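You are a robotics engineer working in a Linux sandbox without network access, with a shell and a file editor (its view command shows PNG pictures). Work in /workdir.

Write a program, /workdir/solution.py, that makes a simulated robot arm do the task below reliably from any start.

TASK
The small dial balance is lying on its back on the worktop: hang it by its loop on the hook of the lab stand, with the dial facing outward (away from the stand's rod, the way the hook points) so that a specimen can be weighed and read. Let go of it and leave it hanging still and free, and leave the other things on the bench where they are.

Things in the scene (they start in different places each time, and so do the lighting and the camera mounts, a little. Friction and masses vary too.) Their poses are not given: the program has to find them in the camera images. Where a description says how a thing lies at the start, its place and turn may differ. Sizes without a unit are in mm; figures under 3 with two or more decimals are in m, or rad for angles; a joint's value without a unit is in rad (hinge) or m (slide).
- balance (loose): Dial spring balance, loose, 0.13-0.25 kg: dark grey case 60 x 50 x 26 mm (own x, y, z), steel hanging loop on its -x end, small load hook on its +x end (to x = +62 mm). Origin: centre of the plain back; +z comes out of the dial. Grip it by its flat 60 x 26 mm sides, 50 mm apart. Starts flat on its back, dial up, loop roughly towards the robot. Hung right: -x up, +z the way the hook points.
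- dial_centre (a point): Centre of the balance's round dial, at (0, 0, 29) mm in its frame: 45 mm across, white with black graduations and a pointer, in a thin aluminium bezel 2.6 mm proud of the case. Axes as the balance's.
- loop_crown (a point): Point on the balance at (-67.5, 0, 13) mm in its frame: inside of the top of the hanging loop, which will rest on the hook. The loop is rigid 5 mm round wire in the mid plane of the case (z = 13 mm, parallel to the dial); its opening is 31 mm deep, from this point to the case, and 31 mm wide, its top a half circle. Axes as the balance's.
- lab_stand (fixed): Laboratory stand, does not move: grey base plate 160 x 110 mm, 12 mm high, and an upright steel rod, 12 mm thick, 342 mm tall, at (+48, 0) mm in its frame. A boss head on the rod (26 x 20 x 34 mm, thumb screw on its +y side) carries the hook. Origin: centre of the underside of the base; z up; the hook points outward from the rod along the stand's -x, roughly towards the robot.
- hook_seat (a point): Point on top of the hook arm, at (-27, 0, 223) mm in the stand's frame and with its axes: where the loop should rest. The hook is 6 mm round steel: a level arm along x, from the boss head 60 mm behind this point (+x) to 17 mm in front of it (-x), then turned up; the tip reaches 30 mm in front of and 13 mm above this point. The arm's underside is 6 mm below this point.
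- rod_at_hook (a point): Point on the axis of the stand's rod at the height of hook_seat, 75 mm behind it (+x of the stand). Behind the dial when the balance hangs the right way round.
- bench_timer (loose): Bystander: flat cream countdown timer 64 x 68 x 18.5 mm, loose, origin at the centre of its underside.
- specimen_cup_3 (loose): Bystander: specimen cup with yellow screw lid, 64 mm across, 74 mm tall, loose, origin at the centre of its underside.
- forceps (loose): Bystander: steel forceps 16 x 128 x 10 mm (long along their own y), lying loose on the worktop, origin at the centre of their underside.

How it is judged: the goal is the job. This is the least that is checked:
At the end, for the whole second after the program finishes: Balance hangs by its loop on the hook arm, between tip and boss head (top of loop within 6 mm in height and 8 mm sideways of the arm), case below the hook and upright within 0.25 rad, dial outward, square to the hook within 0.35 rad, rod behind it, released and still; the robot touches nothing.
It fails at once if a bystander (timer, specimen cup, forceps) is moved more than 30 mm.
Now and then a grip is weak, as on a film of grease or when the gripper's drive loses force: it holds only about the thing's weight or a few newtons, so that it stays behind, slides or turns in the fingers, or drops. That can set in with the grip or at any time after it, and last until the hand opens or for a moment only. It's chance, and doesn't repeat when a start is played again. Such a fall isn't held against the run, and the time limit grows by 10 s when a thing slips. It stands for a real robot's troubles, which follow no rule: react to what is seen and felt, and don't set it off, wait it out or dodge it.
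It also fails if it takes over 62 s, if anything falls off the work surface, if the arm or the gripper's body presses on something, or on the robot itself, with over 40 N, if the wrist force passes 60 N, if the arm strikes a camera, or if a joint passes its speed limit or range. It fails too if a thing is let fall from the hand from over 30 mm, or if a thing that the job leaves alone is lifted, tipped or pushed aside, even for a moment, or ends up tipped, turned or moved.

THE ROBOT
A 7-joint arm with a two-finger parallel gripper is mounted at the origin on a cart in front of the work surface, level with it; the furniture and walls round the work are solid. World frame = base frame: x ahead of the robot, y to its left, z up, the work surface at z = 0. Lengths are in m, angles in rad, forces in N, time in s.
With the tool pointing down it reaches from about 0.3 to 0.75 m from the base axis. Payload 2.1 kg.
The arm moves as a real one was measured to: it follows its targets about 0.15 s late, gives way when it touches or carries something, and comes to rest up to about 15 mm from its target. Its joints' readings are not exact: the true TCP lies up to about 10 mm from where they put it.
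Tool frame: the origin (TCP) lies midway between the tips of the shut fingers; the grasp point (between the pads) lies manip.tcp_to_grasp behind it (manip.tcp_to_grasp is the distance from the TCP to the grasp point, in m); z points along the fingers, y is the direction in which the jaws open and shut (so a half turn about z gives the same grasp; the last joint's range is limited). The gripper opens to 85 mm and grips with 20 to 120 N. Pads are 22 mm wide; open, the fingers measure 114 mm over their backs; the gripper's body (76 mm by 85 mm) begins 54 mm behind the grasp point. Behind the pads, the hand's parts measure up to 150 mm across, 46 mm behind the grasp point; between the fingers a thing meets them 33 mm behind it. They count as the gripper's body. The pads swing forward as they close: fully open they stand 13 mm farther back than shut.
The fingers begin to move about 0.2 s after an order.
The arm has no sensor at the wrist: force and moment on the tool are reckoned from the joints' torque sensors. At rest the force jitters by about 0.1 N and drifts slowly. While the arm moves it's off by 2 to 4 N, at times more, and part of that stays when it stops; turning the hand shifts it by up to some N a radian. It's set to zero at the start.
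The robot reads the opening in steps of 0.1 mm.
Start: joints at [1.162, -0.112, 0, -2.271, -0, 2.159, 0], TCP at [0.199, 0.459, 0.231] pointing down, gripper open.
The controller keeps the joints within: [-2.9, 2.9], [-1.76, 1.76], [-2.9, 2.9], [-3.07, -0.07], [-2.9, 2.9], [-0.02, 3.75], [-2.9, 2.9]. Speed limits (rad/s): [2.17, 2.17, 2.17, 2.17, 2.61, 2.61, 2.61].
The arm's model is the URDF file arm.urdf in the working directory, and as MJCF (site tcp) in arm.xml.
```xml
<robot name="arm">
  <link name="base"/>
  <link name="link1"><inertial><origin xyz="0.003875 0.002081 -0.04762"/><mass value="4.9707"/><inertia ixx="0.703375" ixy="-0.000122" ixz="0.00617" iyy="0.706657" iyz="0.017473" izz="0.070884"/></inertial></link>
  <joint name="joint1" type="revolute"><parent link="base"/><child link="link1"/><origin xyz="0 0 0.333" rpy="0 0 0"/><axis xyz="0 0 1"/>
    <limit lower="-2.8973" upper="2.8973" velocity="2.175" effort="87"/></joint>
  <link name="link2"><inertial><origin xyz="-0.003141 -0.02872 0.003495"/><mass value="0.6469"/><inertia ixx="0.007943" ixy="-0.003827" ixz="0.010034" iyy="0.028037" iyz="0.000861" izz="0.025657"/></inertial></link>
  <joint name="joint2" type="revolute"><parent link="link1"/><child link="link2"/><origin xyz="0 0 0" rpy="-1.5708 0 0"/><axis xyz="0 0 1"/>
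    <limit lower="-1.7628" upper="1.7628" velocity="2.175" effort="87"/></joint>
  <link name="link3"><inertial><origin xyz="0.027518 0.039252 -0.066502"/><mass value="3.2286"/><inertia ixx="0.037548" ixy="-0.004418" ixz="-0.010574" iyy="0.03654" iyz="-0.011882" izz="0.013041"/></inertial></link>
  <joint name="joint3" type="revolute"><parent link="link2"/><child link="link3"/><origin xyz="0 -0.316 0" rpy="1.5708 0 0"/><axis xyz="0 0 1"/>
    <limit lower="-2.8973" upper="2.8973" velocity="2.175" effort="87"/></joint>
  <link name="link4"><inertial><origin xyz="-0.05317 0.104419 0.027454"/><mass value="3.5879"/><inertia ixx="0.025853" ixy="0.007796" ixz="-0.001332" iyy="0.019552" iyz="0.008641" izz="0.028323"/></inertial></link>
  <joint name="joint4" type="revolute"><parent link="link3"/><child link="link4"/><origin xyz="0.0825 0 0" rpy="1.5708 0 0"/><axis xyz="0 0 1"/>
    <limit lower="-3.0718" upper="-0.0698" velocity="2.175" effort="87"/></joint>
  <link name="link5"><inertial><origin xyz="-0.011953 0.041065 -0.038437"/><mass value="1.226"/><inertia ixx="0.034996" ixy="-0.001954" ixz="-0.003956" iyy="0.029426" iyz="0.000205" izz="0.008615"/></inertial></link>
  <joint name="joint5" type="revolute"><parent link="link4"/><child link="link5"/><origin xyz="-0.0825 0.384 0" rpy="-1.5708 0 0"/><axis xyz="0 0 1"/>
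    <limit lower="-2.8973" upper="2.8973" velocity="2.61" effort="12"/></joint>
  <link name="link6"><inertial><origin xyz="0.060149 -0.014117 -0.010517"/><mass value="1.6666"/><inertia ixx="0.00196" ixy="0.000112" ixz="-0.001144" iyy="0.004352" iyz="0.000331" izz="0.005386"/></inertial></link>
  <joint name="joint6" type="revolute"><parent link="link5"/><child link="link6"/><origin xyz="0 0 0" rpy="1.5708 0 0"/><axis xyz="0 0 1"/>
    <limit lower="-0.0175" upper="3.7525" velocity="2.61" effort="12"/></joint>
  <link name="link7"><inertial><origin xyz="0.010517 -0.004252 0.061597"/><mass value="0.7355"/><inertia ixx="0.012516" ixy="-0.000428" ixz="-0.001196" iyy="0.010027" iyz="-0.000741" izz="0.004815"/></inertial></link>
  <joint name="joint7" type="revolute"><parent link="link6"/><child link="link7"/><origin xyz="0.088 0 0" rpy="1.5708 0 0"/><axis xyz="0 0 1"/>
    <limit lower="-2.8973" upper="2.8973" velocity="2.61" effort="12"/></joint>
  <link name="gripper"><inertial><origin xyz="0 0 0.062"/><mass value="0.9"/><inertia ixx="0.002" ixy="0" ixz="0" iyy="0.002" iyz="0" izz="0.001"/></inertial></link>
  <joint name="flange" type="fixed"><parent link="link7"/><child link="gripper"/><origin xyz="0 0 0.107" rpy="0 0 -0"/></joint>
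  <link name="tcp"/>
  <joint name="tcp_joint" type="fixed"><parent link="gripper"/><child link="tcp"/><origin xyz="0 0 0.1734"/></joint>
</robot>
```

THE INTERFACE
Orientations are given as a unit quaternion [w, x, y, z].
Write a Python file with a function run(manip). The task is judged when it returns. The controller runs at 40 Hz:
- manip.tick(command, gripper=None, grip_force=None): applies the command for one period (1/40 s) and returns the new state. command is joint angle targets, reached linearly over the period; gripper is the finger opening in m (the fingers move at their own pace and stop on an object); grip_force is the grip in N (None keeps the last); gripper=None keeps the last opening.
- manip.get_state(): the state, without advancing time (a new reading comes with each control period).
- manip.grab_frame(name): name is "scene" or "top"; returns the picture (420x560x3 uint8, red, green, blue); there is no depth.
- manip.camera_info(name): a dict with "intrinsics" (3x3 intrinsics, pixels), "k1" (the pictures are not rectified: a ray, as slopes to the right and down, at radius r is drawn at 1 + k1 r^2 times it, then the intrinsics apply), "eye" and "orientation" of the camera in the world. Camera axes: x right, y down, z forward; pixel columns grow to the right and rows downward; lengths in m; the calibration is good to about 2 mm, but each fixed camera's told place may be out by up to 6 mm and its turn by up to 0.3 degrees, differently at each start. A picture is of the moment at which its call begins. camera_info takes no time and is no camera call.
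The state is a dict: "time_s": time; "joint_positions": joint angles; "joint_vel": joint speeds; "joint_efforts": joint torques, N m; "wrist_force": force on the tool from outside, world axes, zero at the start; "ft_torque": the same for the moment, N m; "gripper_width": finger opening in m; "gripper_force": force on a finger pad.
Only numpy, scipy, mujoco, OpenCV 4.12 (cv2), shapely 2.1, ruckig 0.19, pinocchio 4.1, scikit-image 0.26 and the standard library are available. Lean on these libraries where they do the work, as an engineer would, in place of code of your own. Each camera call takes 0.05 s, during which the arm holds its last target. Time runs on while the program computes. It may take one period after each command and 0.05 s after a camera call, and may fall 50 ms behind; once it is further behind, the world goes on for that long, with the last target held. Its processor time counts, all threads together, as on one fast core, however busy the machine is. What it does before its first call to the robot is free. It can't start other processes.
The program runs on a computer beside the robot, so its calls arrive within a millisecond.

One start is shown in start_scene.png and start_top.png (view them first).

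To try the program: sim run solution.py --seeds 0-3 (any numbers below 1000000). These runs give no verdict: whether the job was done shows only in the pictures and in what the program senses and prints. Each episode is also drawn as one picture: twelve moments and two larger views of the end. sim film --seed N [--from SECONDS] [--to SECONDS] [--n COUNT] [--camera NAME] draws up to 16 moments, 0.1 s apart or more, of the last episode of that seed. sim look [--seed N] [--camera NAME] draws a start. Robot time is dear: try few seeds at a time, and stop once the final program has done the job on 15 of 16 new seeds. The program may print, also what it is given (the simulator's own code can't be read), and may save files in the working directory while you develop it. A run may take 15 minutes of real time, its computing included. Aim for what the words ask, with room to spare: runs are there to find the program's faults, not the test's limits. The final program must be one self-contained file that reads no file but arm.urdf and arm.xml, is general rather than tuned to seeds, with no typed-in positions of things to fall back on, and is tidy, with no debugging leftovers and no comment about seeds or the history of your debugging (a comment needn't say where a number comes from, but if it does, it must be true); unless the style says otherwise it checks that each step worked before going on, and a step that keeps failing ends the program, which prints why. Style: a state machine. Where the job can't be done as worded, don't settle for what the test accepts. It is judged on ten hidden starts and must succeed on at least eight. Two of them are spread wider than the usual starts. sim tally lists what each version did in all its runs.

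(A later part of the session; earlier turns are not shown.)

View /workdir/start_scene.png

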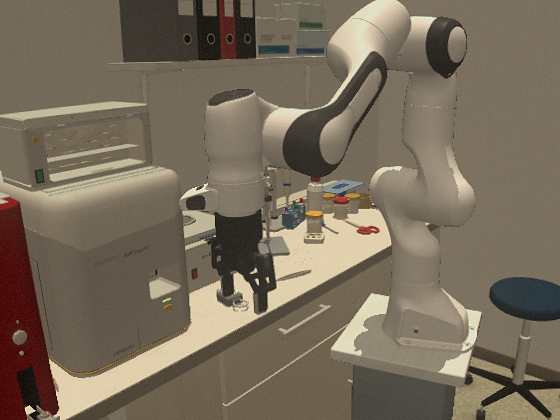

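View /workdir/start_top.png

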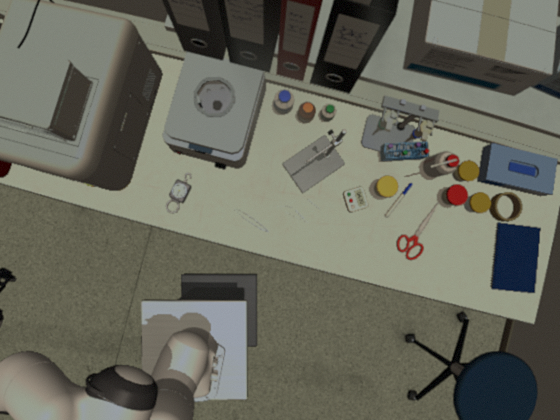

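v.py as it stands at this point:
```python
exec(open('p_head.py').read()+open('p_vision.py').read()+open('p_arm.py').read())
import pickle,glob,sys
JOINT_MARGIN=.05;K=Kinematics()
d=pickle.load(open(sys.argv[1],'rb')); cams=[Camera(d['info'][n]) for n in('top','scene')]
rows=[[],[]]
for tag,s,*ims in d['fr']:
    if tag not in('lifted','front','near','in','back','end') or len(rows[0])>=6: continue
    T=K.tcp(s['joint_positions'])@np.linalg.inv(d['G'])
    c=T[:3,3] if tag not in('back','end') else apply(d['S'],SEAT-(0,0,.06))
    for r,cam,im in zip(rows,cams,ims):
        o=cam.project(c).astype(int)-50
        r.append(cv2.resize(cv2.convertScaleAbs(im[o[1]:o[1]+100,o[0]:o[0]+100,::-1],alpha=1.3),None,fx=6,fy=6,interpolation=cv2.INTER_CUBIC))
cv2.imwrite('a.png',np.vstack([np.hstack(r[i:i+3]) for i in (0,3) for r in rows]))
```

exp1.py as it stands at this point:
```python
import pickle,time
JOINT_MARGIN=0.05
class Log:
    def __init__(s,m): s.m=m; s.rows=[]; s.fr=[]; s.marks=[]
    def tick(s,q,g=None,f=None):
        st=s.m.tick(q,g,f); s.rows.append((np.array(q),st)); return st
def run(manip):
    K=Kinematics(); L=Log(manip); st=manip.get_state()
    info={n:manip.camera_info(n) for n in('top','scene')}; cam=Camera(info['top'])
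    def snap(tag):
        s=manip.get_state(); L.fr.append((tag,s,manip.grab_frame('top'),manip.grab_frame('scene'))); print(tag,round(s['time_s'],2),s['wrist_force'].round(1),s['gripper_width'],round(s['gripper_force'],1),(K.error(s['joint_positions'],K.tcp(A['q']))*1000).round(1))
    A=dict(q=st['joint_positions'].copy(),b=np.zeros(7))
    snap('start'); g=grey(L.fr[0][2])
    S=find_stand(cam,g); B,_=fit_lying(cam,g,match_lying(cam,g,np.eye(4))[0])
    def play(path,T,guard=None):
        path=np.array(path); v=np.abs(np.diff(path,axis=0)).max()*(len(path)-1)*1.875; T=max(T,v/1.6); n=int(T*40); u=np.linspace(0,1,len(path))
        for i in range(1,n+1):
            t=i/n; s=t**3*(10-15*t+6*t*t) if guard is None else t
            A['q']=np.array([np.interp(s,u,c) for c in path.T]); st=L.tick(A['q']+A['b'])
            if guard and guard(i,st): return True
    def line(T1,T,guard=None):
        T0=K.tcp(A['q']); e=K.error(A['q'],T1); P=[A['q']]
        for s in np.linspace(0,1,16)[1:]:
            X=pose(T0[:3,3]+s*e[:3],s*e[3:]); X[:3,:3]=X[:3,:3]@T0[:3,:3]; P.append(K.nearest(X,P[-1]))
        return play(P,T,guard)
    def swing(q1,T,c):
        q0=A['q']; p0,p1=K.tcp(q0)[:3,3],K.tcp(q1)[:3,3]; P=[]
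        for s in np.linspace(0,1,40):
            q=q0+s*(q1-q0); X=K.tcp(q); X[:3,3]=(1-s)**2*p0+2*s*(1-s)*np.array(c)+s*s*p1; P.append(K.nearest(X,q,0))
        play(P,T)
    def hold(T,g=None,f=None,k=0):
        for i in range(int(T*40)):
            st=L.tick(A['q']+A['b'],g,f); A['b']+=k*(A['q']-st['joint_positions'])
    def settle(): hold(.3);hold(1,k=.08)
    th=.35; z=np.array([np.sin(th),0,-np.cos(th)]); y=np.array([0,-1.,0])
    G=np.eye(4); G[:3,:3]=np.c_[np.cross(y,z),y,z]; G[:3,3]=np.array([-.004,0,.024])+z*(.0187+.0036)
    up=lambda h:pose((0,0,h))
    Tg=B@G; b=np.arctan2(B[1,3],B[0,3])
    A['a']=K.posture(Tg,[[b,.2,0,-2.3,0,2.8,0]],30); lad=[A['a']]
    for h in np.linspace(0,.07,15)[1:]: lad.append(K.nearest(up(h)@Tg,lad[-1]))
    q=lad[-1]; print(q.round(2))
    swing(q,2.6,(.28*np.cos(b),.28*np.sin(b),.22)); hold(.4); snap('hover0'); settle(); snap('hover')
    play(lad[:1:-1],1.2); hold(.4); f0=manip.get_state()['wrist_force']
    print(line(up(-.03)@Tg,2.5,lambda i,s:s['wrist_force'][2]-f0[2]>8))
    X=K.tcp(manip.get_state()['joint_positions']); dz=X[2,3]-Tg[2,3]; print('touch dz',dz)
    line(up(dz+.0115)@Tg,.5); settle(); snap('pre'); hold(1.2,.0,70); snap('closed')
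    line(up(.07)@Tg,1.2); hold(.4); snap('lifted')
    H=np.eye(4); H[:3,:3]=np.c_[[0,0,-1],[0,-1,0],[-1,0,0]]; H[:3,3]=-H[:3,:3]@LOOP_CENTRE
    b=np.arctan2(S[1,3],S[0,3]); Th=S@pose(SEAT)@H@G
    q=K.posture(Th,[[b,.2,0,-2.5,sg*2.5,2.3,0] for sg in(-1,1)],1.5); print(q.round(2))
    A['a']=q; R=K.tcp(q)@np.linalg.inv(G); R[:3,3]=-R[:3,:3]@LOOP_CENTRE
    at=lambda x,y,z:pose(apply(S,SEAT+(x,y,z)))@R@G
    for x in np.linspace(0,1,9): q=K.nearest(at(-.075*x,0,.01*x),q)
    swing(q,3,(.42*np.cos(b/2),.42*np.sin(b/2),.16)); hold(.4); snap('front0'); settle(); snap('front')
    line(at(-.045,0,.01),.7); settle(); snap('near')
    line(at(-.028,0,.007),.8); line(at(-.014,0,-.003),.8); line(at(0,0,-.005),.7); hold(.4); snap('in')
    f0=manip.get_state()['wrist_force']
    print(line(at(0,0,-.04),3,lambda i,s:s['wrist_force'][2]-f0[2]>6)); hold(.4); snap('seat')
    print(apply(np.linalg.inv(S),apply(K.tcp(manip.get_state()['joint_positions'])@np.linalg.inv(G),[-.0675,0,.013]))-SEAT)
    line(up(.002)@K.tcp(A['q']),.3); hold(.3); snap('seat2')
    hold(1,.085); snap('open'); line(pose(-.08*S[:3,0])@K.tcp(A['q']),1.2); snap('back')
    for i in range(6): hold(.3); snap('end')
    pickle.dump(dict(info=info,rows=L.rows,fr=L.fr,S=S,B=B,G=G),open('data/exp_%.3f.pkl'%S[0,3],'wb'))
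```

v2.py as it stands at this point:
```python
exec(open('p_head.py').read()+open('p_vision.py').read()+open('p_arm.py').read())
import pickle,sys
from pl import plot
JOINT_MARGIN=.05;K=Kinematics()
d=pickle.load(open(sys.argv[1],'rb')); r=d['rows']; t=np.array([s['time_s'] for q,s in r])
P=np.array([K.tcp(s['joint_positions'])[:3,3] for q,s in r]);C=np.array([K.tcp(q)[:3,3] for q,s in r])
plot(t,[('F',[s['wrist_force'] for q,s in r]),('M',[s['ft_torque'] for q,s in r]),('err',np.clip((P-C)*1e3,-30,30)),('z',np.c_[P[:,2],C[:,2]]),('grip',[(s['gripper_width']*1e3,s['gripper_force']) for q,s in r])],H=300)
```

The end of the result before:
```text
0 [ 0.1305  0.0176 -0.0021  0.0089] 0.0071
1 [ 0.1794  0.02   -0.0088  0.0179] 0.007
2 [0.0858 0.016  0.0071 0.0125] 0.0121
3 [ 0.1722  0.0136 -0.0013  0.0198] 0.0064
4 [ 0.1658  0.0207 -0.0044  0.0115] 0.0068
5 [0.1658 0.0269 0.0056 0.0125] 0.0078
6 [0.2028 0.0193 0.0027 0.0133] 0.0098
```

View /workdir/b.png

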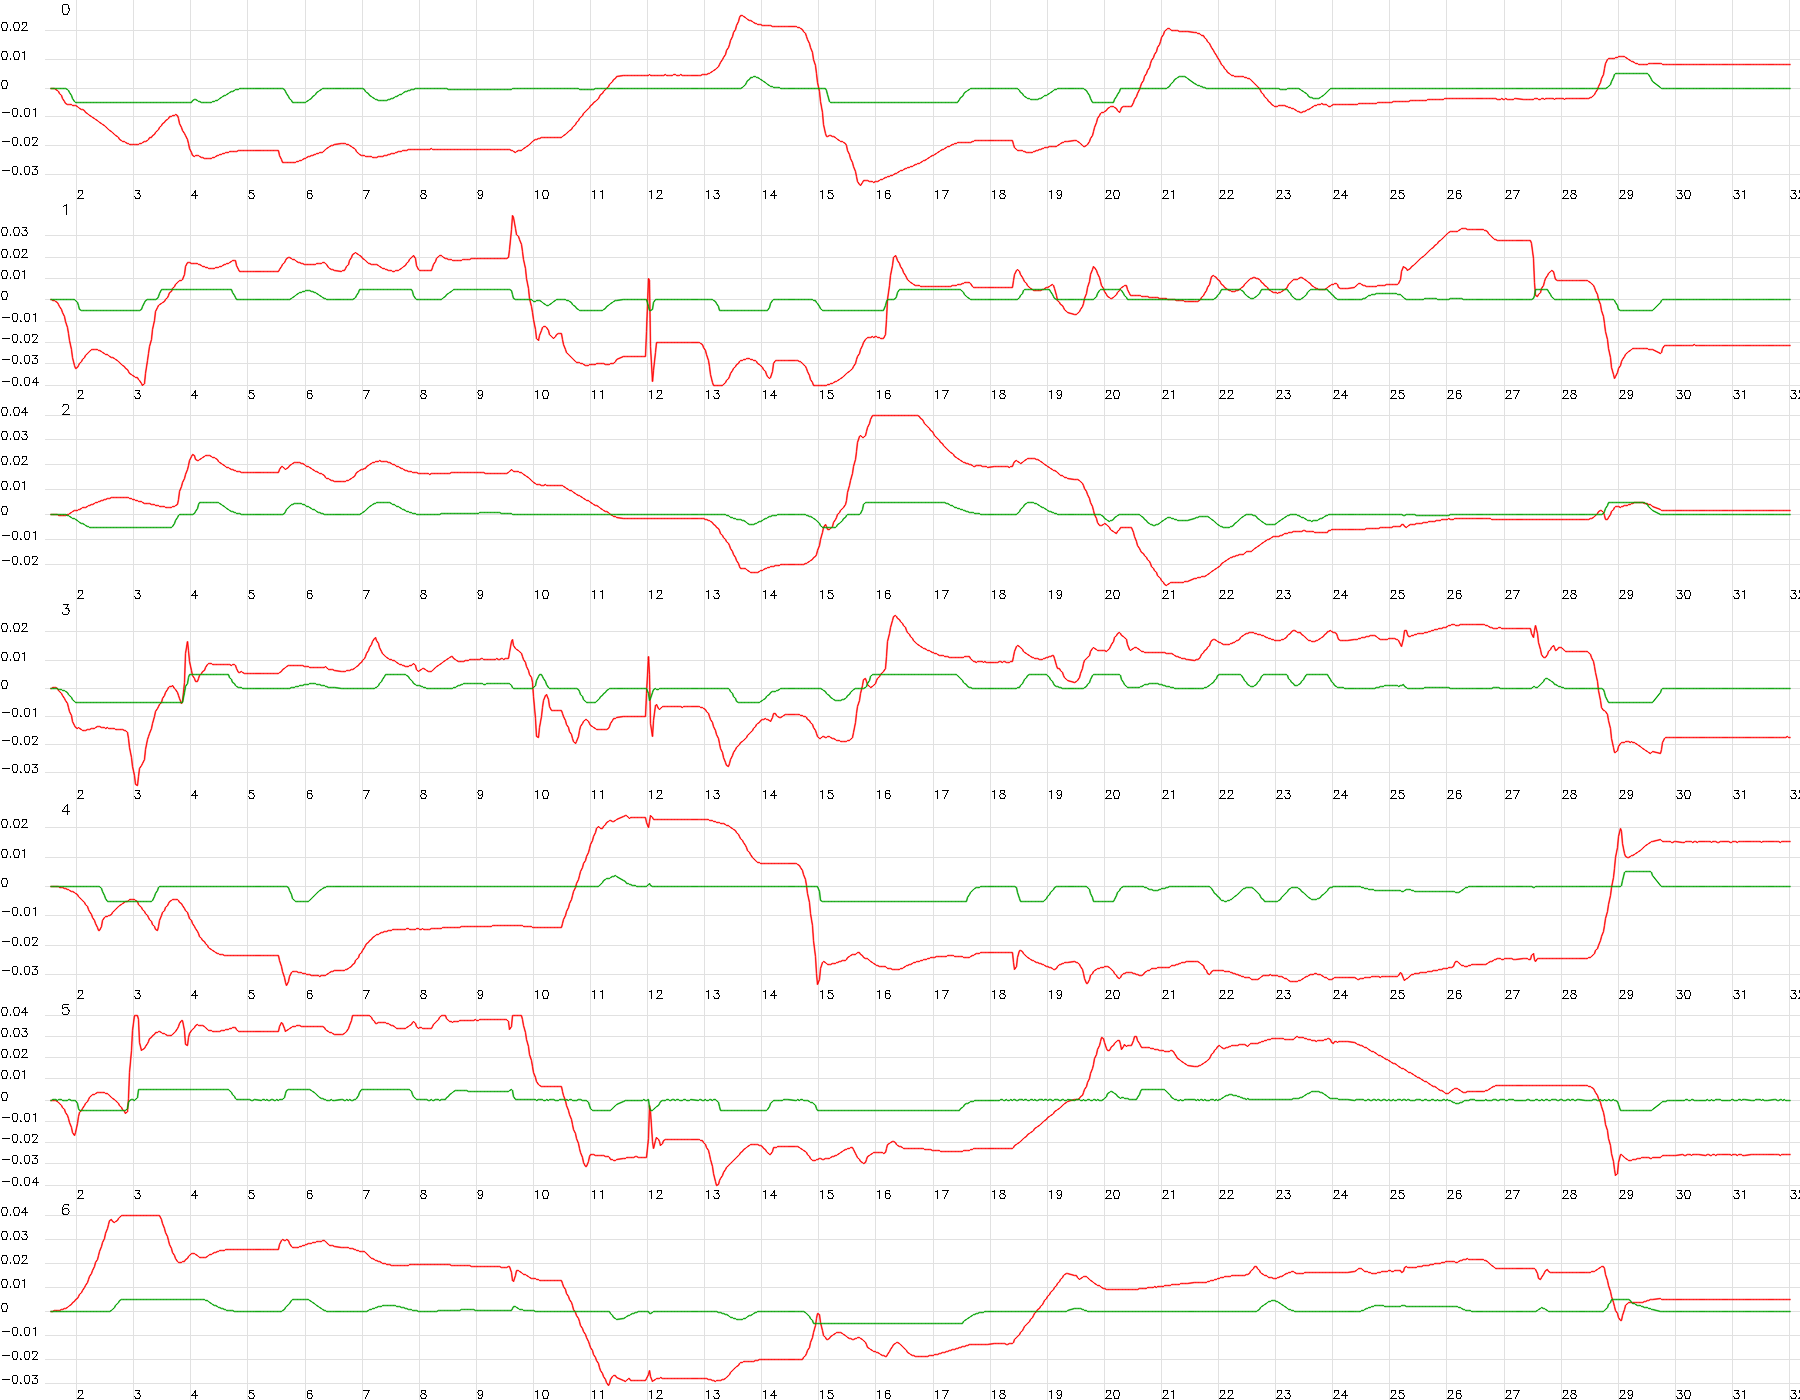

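```bash
cd /workdir; python3 - <<'E'
s=open('exp1.py').read()
s=s.replace("    def play(","""    hist=[A['q']]*6; A['ff']=np.zeros(7); A['st']=st
    def tick(g=None,f=None,k=.1):
        A['ff']=np.clip(A['ff']+4*(A['q']-hist[-1]),-.014,.014); hist.append(A['q']); e=hist[-7]-A['st']['joint_positions']
        A['b']=np.clip(A['b']+k*e,-.035,.035)
        A['st']=L.tick(np.clip(A['q']+A['b']+A['ff']+.7*e,K.low-.04,K.high+.04),g,f); A['st']['ref']=hist[-6]; return A['st']
    def stop():
        A['q']=A['st']['joint_positions'].copy(); hist[-7:]=[A['q']]*7
    def play(""")
s=s.replace("st=L.tick(A['q']+A['b'])\n","st=tick()\n").replace("guard(i,st): return True","guard(i,st): stop(); return True")
s=s.replace("st=L.tick(A['q']+A['b'],g,f); A['b']+=k*(A['q']-st['joint_positions'])","tick(g,f)")
s=s.replace("hold(.3);hold(1,k=.08)","hold(.5)").replace("hold(.4); snap('hover0'); ","").replace("hold(.4); snap('front0'); ","").replace("hold(1.2,.0,70)","hold(.7,.0,70)")
s=s.replace("f0=manip.get_state()['wrist_force']\n    print(line(at(0,0,-.04),3,lambda i,s:s['wrist_force'][2]-f0[2]>6))","f0=manip.get_state()['ft_torque']\n    print(line(at(0,0,-.04),2.5,lambda i,s:(f0-s['ft_torque'])@S[:3,1]>.6))")
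s=s.replace("line(up(.002)@K.tcp(A['q']),.3); hold(.3); snap('seat2')","").replace(">8))",">6))")
s=s.replace("range(6): hold(.3)","range(8): hold(.1)").replace("; print(tag,","\n        if tag!='end':print(tag,")
s=s.replace("    pickle.dump(","    pickle.dump(")
open('exp1.py','w').write(s)
E
mv data/exp_0.578.pkl data/old.pkl; cat p_head.py p_vision.py p_arm.py exp1.py > e.py; sim run e.py --seeds 0-1;  python3 - <<'E'
s=open('v2.py').read().replace("K.tcp(q)[:3,3] for","K.tcp(s['ref'])[:3,3] for").replace("-30,30","-10,10")
open('v2.py','w').write(s)
E
python3 v2.py data/exp_0.546.pkl
```

View /workdir/b.png

```text
seed 0: ran (25.27 s, 0.95 s of it while the program computed)
  peaks (forces smoothed over 0.04 s; joint_speed as a share of its limit): {'wrist_N': 12.72, 'joint_speed': 0.54}
  printed:
    start 0.0 [0. 0. 0.] 0.085344 0.0 [0. 0. 0. 0. 0. 0.]
    [-0.43  0.25  0.56 -2.5   0.07  3.03 -0.51]
    hover 4.33 [ 1.4 -0.5  0.4] 0.085344 0.0 [-2.3 -1.3 -0.2 -6.8  3.7  1.6]
    True
    touch dz -0.00972693881048754
    pre 8.5 [ 2.4 -1.4  1.6] 0.085344 0.0 [ 4.1  0.6 -1.4  2.3 -5.2 -4.2]
    closed 9.3 [-2.1 -2.7  7.1] 0.048608 74.1 [ 1.4  0.4 -2.1  0.3 -2.3 -0.1]
    lifted 11.0 [ 2.1 -0.3 -0.6] 0.048608 73.3 [ 1.5  1.6 -1.   1.6 -2.7  0.4]
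    [-0.29  0.29 -0.02 -2.28 -2.13  2.3  -0.51]
    front 14.6 [-3.7 -4.6 -5.8] 0.048608 73.4 [-2.2  0.6 -1.4 12.3  1.2 -6. ]
    near 15.9 [-4.3 -3.1 -6.8] 0.048608 73.4 [-3.6  0.9  1.8  1.5 -7.6 -2.1]
    in 18.7 [-3.7 -3.8 -6.1] 0.048608 73.4 [-1.4  1.2  2.  -5.4  2.1 -0.1]
    True
    seat 19.88 [-3.  -2.8 -4.5] 0.048608 73.6 [-0.2  0.2 -0.2  5.5  0.3  0.8]
    [0.00035218 0.00055201 0.00553451]
    open 20.98 [-2.5 -3.6 -5. ] 0.085008 0.0 [-0.6  0.3 -0.7  5.8  1.2  0.8]
    back 22.27 [-4.4 -3.5 -5.5] 0.085008 0.0 [ 5.   1.5 -2.4  5.9  0.   5.5]
seed 1: ran (26.34 s, 1.39 s of it while the program computed)
  peaks (forces smoothed over 0.04 s; joint_speed as a share of its limit): {'wrist_N': 17.04, 'joint_speed': 0.6}
  printed:
    start 0.0 [0. 0. 0.] 0.085344 0.0 [0. 0. 0. 0. 0. 0.]
    [-0.31  0.1   0.32 -2.71 -0.24  3.16  0.04]
    hover 5.19 [-3.7  0.2  0.9] 0.085344 0.0 [-1.7 -0.8  1.2 -6.3  2.9  3.5]
    True
    touch dz -0.009946966498063158
    pre 9.29 [-2.9  0.8 -0.1] 0.085344 0.0 [ 5.5 -1.1 -1.6  2.  -6.9 -5.3]
    closed 10.09 [-5.8 -1.9  1.8] 0.04872 73.7 [ 0.8  2.4 -1.3  3.  -2.9  1.1]
    lifted 11.79 [-3.6 -0.  -4.1] 0.04872 73.1 [ 1.9  1.4 -1.3  2.7 -0.9  0.6]
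    [-0.64  0.15  0.15 -2.46 -2.79  2.43 -0.21]
    front 15.42 [-1.1  6.7 -2.1] 0.04872 73.2 [-1.8  0.7 -0.3 10.1 -2.8 -8.2]
    near 16.72 [-2.   6.7 -1.4] 0.04872 73.2 [-2.7  2.3  1.4 -6.1 -1.7 -0.5]
    in 19.52 [ -2.7   8.3 -11.7] 0.04872 73.7 [  1.1  -1.9   6.8 -11.3 -14.2  -0.9]
    True
    seat 20.94 [ -1.3   8.2 -11.8] 0.04872 73.6 [-0.6  0.5 -0.3  0.7  5.2  1.2]
    [ 0.00220543 -0.00015542  0.00385719]
    open 22.04 [-1.   6.7 -0.5] 0.085008 0.0 [-0.3  0.7 -3.6  4.1  8.8  1.3]
    back 23.34 [-0.5  6.6  0.1] 0.085008 0.0 [ 1.5 -0.8 -1.5 -1.6  1.   0.8]
seed 0 drawn, picture: /workdir/pics/film_21_0.png
seed 1 drawn, picture: /workdir/pics/film_21_1.png
2 run
```

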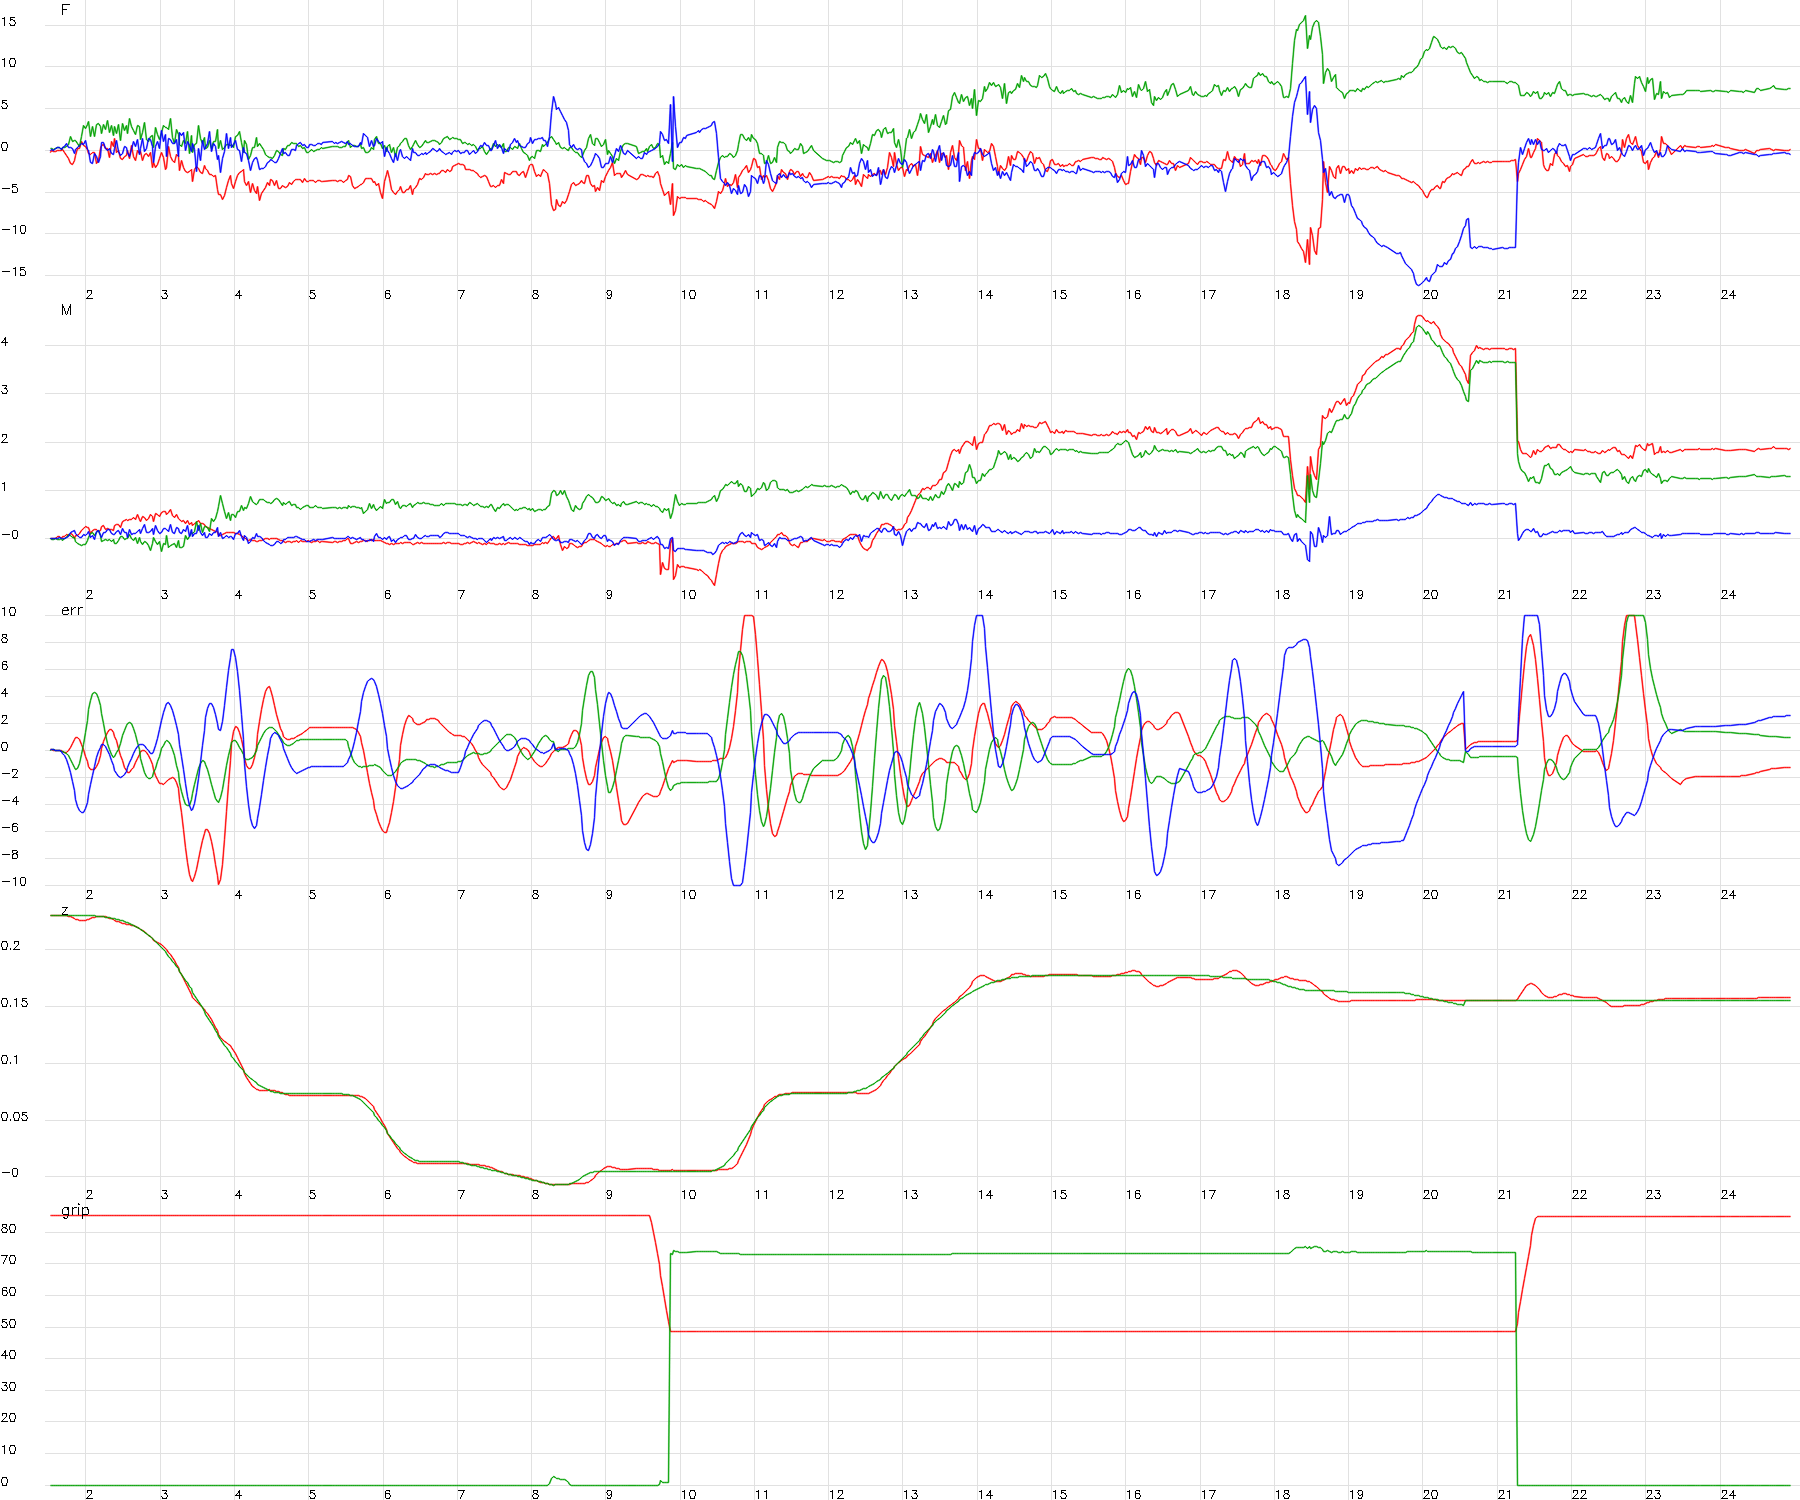

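```bash
cd /workdir; cat > armsim.py <<'E'
import numpy as np,mujoco,pickle
class Sim:
    def __init__(s,p,q):
        s.m=m=mujoco.MjModel.from_xml_path('arm.xml'); m.opt.gravity[:]=0; m.opt.timestep=.0025; s.d=mujoco.MjData(m); s.d.qpos[:]=q
        e=np.exp(p); s.Kq=np.array([40,30,50,25,35,25,10])*e[0]; m.dof_damping[:]=np.array([4,6,5,5,3,2,1])*e[1]
        s.Kx=np.repeat([400*e[2],15*e[3]],3); s.Dx=np.repeat([37*e[4],2*e[5]],3); m.dof_frictionloss[:]=np.array([1,1,1,1,.8,.5,.4])*e[6:13]; s.delay=.03*e[13]
        m.dof_solimp[:,:2]=.99; m.dof_solref[:,0]=.005
        s.h=[np.array(q)]*12; s.J=np.zeros((6,7)); s.F=np.zeros(3); mujoco.mj_forward(m,s.d)
    def tick(s,c):
        s.h.append(np.array(c)); d=s.d
        mujoco.mj_jacSite(s.m,d,s.J[:3],s.J[3:],0); J=s.J; K=np.diag(s.Kq)+J.T@(s.Kx[:,None]*J); D=J.T@(s.Dx[:,None]*J)
        for i in range(10):
            u=len(s.h)-2+(i+1)/10-s.delay*40; k=min(int(u),len(s.h)-2); t=s.h[k]+(u-k)*(s.h[k+1]-s.h[k])
            d.qfrc_applied[:]=K@(t-d.qpos)-D@d.qvel+J[:3].T@s.F; mujoco.mj_step(s.m,d)
        return d.qpos.copy()
if __name__=='__main__':
    from scipy.optimize import least_squares
    segs=[]
    for f,te in(('old',9.4),('exp_0.546',8.1),):
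        r=pickle.load(open(f'data/{f}.pkl','rb'))['rows']; t=np.array([s['time_s'] for q,s in r]); C=np.array([q for q,s in r]);Q=np.array([s['joint_positions'] for q,s in r])
        for a,b in (((t[0],te),(13.0,24)) if f=='old' else ((t[0],te),(12.1,18))):
            tt=np.arange(a,b,.025); segs.append([np.array([np.interp(tt,t,c) for c in X.T]).T for X in(C,Q)])
    def res(p):
        o=[]
        for C,Q in segs:
            s=Sim(p,Q[0]); o.append((np.array([s.tick(c) for c in C])-Q)[20:].ravel())
        return np.r_[np.concatenate(o),.01*p]
    p=np.zeros(14)+.01; print(res(p).std())
    r=least_squares(lambda x:res(x-3),p+3,diff_step=.01,max_nfev=14); p=r.x-3; print(np.exp(p).round(2),r.fun.std()); np.save('p.npy',p)
E
time OMP_NUM_THREADS=1 python3 armsim.py
```

```text
0.014855395403076933
[2.29 1.89 2.27 1.38 0.77 1.13 2.45 1.59 1.84 0.99 2.75 4.09 2.22 3.34] 0.005366323742449569

real	0m35.625s
user	0m35.387s
sys	0m0.212s
```

```bash
cd /workdir; python3 - <<'E'
s=open('armsim.py').read()
s=s.replace("*e[0];","*e[0]*e[14:21];").replace("*e[1]\n","*e[1]*e[21:28]\n").replace("p=np.zeros(14)+.01","p=np.r_[np.load('p.npy')[:14],np.zeros(14)]").replace("max_nfev=14","max_nfev=20")
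open('armsim.py','w').write(s)
E
OMP_NUM_THREADS=1 python3 armsim.py
cat > tune.py <<'E'
exec(open('p_head.py').read()+open('p_vision.py').read()+open('p_arm.py').read())
JOINT_MARGIN=.05;K=Kinematics()
from armsim import Sim
p=np.load('p.npy')
def traj(q0,yaw):
    T0=K.tcp(q0); R=pose(rotvec=(0,0,yaw))[:3,:3]; Q=[q0]*10; cur=np.zeros(3); ends=[]
    for tgt,T in (((-.06,0,0),1.2),((-.057,.008,.0),.5),((-.057,.008,-.04),1),((0,.008,-.04),1.2),((0,.008,-.02),1.5),((0,.008,-.035),.6),((-.05,.008,-.035),1.2),((-.05,.008,0),1),((-.02,.008,0),1),((0,.008,-.013),1.2)):
        for t in np.linspace(0,1,int(T*40)):
            s=t**3*(10-15*t+6*t*t); Q.append(K.nearest(pose(R@(cur+s*(np.array(tgt)-cur)))@T0,Q[-1]))
        cur=np.array(tgt,float); Q+=[Q[-1]]*14; ends.append(len(Q)-1)
    return np.array(Q),ends
TR=[traj(np.array([-0.64,0.15,0.15,-2.46,-2.75,2.43,-0.21]),-.58),traj(np.array([-0.29,0.29,-0.02,-2.28,-2.13,2.3,-0.51]),-1)]
def ev(kp,ki,ff,g,lag):
    E=[];F=[]
    for Q,ends in TR:
        s=Sim(p,Q[0]); b=np.zeros(7); f=np.zeros(7); q=Q[0]; e_=[]
        for i in range(len(Q)):
            f=np.clip(f+g*(Q[i]-Q[max(i-1,0)]),-ff,ff); e=Q[max(i-lag-1,0)]-q; b=np.clip(b+ki*e,-.035,.035)
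            q=s.tick(Q[i]+b+f+kp*e); e_.append(np.linalg.norm(K.tcp(q)[:3,3]-K.tcp(Q[max(i-lag,0)])[:3,3])*1e3)
        e_=np.array(e_); E+=list(e_); F+=list(e_[ends])
    return np.round([np.sqrt(np.mean(np.square(E))),max(E),np.mean(F),max(F)],1)
print('old',ev(.7,.1,.014,4,6),'none',ev(0,0,0,0,6))
R=[(ev(*a),a) for a in product((0,.3),(0,.03,.06),(.008,.014,.02),(1,2,4),(6,7))]
for r in sorted(R,key=lambda r:r[0][0])[:14]: print(r)
E
OMP_NUM_THREADS=1 python3 tune.py
```

```text
0.0053618447792478435
[1.9  1.64 1.53 2.15 0.86 2.16 0.95 1.13 0.81 0.74 3.65 2.1  4.19 2.39
 0.55 0.83 0.48 0.51 1.52 0.42 2.82 0.92 0.91 0.65 0.47 2.04 0.5  4.66] 0.0047461490604438945
old [ 5.2 23.1  2.6  4.4] none [5.3 9.6 4.5 6.5]
(array([ 3.6, 14. ,  2.1,  5. ]), (0.3, 0.06, 0.008, 1, 7))
(array([ 3.8, 13.9,  2.4,  5.4]), (0.3, 0.06, 0.008, 1, 6))
(array([ 3.8, 15.4,  2. ,  4.6]), (0.3, 0.06, 0.008, 2, 7))
(array([ 3.8, 15.8,  2. ,  6.1]), (0.3, 0.06, 0.008, 4, 7))
(array([ 4. , 15. ,  2.3,  4.9]), (0.3, 0.06, 0.008, 2, 6))
(array([ 4. , 15.2,  2.3,  5.7]), (0.3, 0.06, 0.008, 4, 6))
(array([ 4.2, 13.5,  3. ,  6.5]), (0.3, 0.03, 0.008, 1, 7))
(array([ 4.4, 16.8,  2.6,  5.5]), (0, 0.06, 0.008, 1, 7))
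(array([ 4.4, 13.2,  3.1,  6.8]), (0.3, 0.03, 0.008, 1, 6))
(array([ 4.4, 14.5,  2.8,  6.3]), (0.3, 0.03, 0.008, 4, 7))
(array([ 4.5, 14.2,  2.9,  6.9]), (0.3, 0.03, 0.008, 2, 7))
(array([ 4.6, 17.7,  2.4,  4. ]), (0, 0.06, 0.008, 2, 7))
(array([ 4.6, 17.7,  2.7,  6.4]), (0, 0.06, 0.008, 4, 7))
(array([ 4.6, 14.1,  2.9,  6.4]), (0.3, 0.03, 0.008, 4, 6))
```

```bash
cd /workdir; sed -i 's/int(T\*40)/int(T*55)/; s/product((0,.3),(0,.03,.06),(.008,.014,.02),(1,2,4),(6,7))/product((0,.3,.6),(.04,.07,.1),(0,.004,.008),(1,),(6,7,8))/' tune.py; OMP_NUM_THREADS=1 python3 tune.py; python3 v.py data/exp_0.546.pkl
```

View /workdir/a.png

```text
old [ 4.  20.3  1.6  4.1] none [5.2 8.6 4.7 6.9]
(array([1.6, 4.7, 0.8, 1.8]), (0.6, 0.1, 0, 1, 8))
(array([1.6, 6.2, 0.8, 1.8]), (0.6, 0.1, 0.004, 1, 8))
(array([1.7, 4.9, 1. , 1.9]), (0.6, 0.1, 0, 1, 7))
(array([1.7, 6.2, 1. , 2.2]), (0.6, 0.1, 0.004, 1, 7))
(array([1.8, 7.2, 0.9, 2. ]), (0.3, 0.1, 0.004, 1, 8))
(array([1.8, 5.4, 1.2, 3.3]), (0.6, 0.07, 0, 1, 8))
(array([1.8, 6.5, 1.1, 2.1]), (0.6, 0.07, 0.004, 1, 8))
(array([1.8, 5.1, 1.1, 1.8]), (0.6, 0.1, 0, 1, 6))
(array([1.8, 6.5, 1.2, 2.4]), (0.6, 0.1, 0.004, 1, 6))
(array([1.9, 5.3, 1. , 3.1]), (0.3, 0.1, 0, 1, 8))
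(array([1.9, 7.8, 0.9, 2.6]), (0.3, 0.1, 0.004, 1, 7))
(array([1.9, 5.8, 1.1, 2.6]), (0.6, 0.07, 0, 1, 7))
(array([1.9, 6.5, 1. , 2. ]), (0.6, 0.07, 0.004, 1, 7))
(array([2. , 5.3, 1. , 2.8]), (0.3, 0.1, 0, 1, 7))
```

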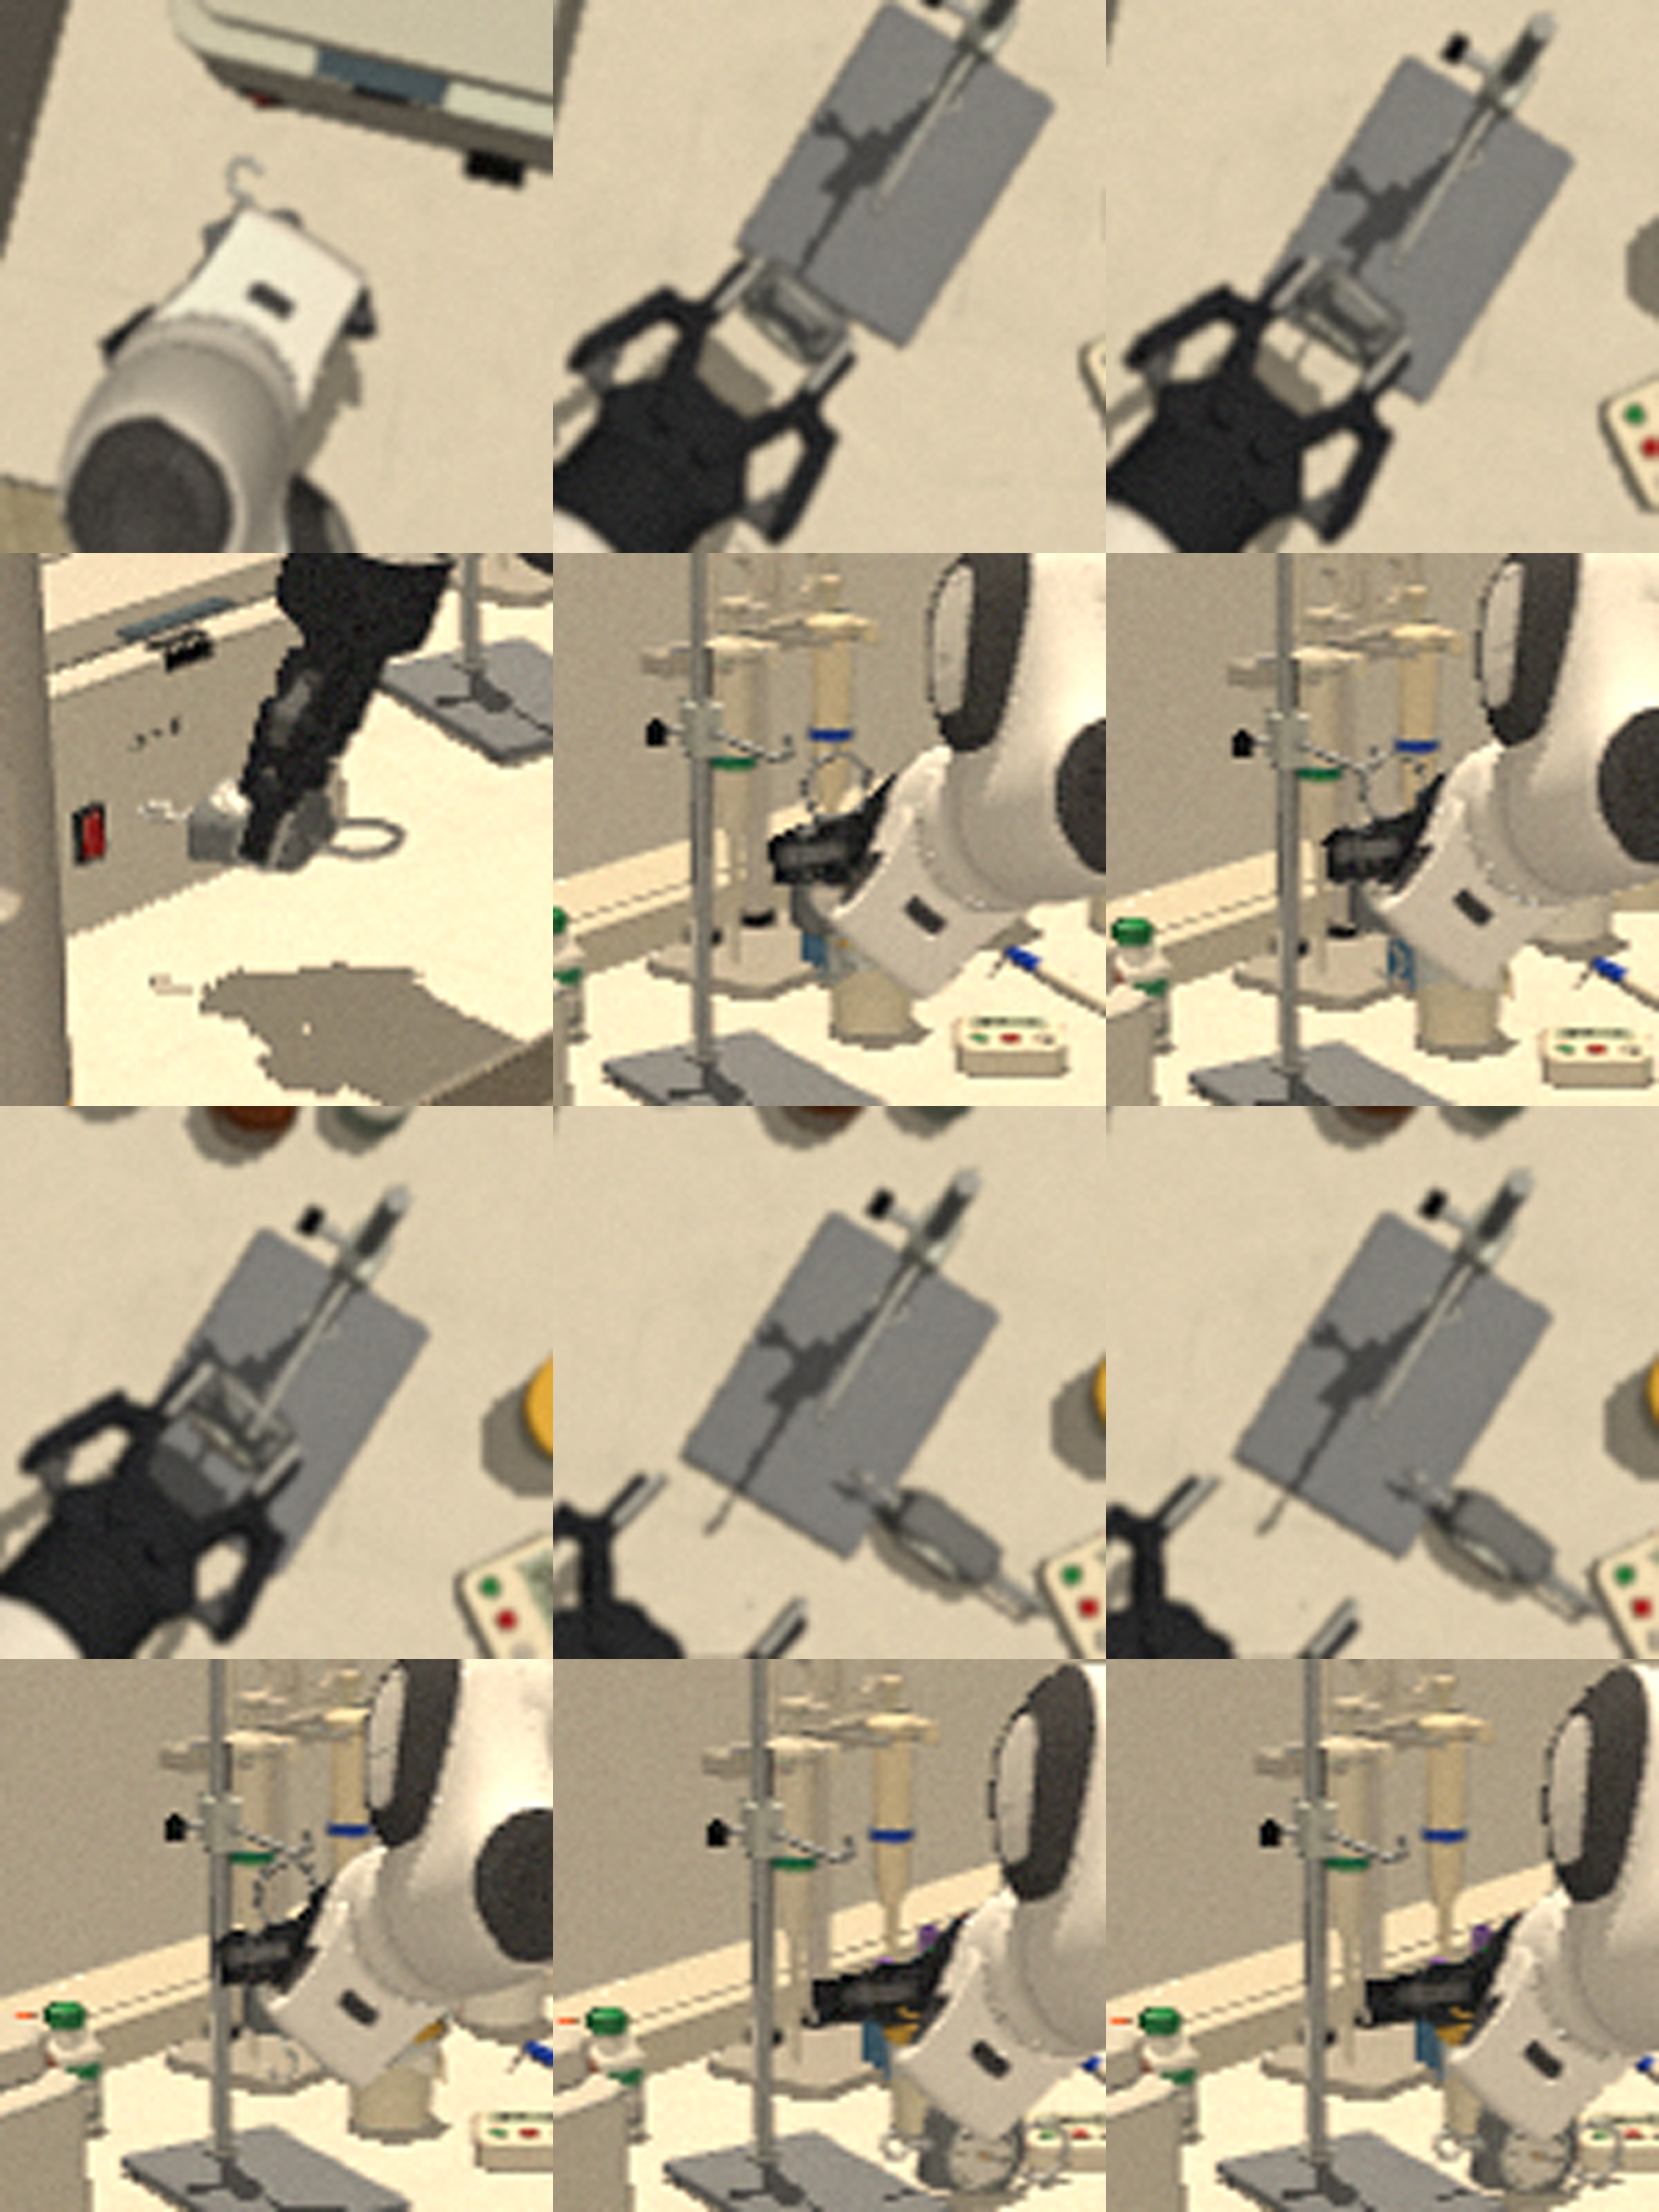

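```bash
cd /workdir; cat > v4.py <<'E'
exec(open('p_head.py').read()+open('p_vision.py').read()+open('p_arm.py').read())
import pickle,glob,sys
JOINT_MARGIN=.05;K=Kinematics();L=[]
for f in ['data/old.pkl']+glob.glob('data/exp*'):
    d=pickle.load(open(f,'rb')); cam=Camera(d['info']['top'])
    for tag,s,im,_ in d['fr']:
        if tag=='front':
            T=K.tcp(s['joint_positions']); g=plane_grid(np.arange(.03,-.17,-.00025),np.arange(-.075,.075,.00025),0)[...,::-1]
            a=cv2.convertScaleAbs(cam.sample(im,apply(T,g))[...,::-1],alpha=1.4)
            for i in range(0,800,40):
                for j in range(20,600,40): cv2.circle(a,(j,i),1+(j==300 or i==120),(0,0,255),-1)
            L.append(a); print(np.percentile(grey(cam.sample(im,apply(T,g))),[5,20,35,50,90]))
cv2.imwrite('a.png',np.hstack(L))
E
python3 v4.py
```

View /workdir/a.png

```text
[ 21.22800064  29.28800011  66.35900116  95.24099731 175.00900269]
[ 25.41300011  30.29899979  72.65399933  95.72900391 159.852005  ]
[ 25.52699852  31.          63.36999893  88.75699615 166.75299072]
```

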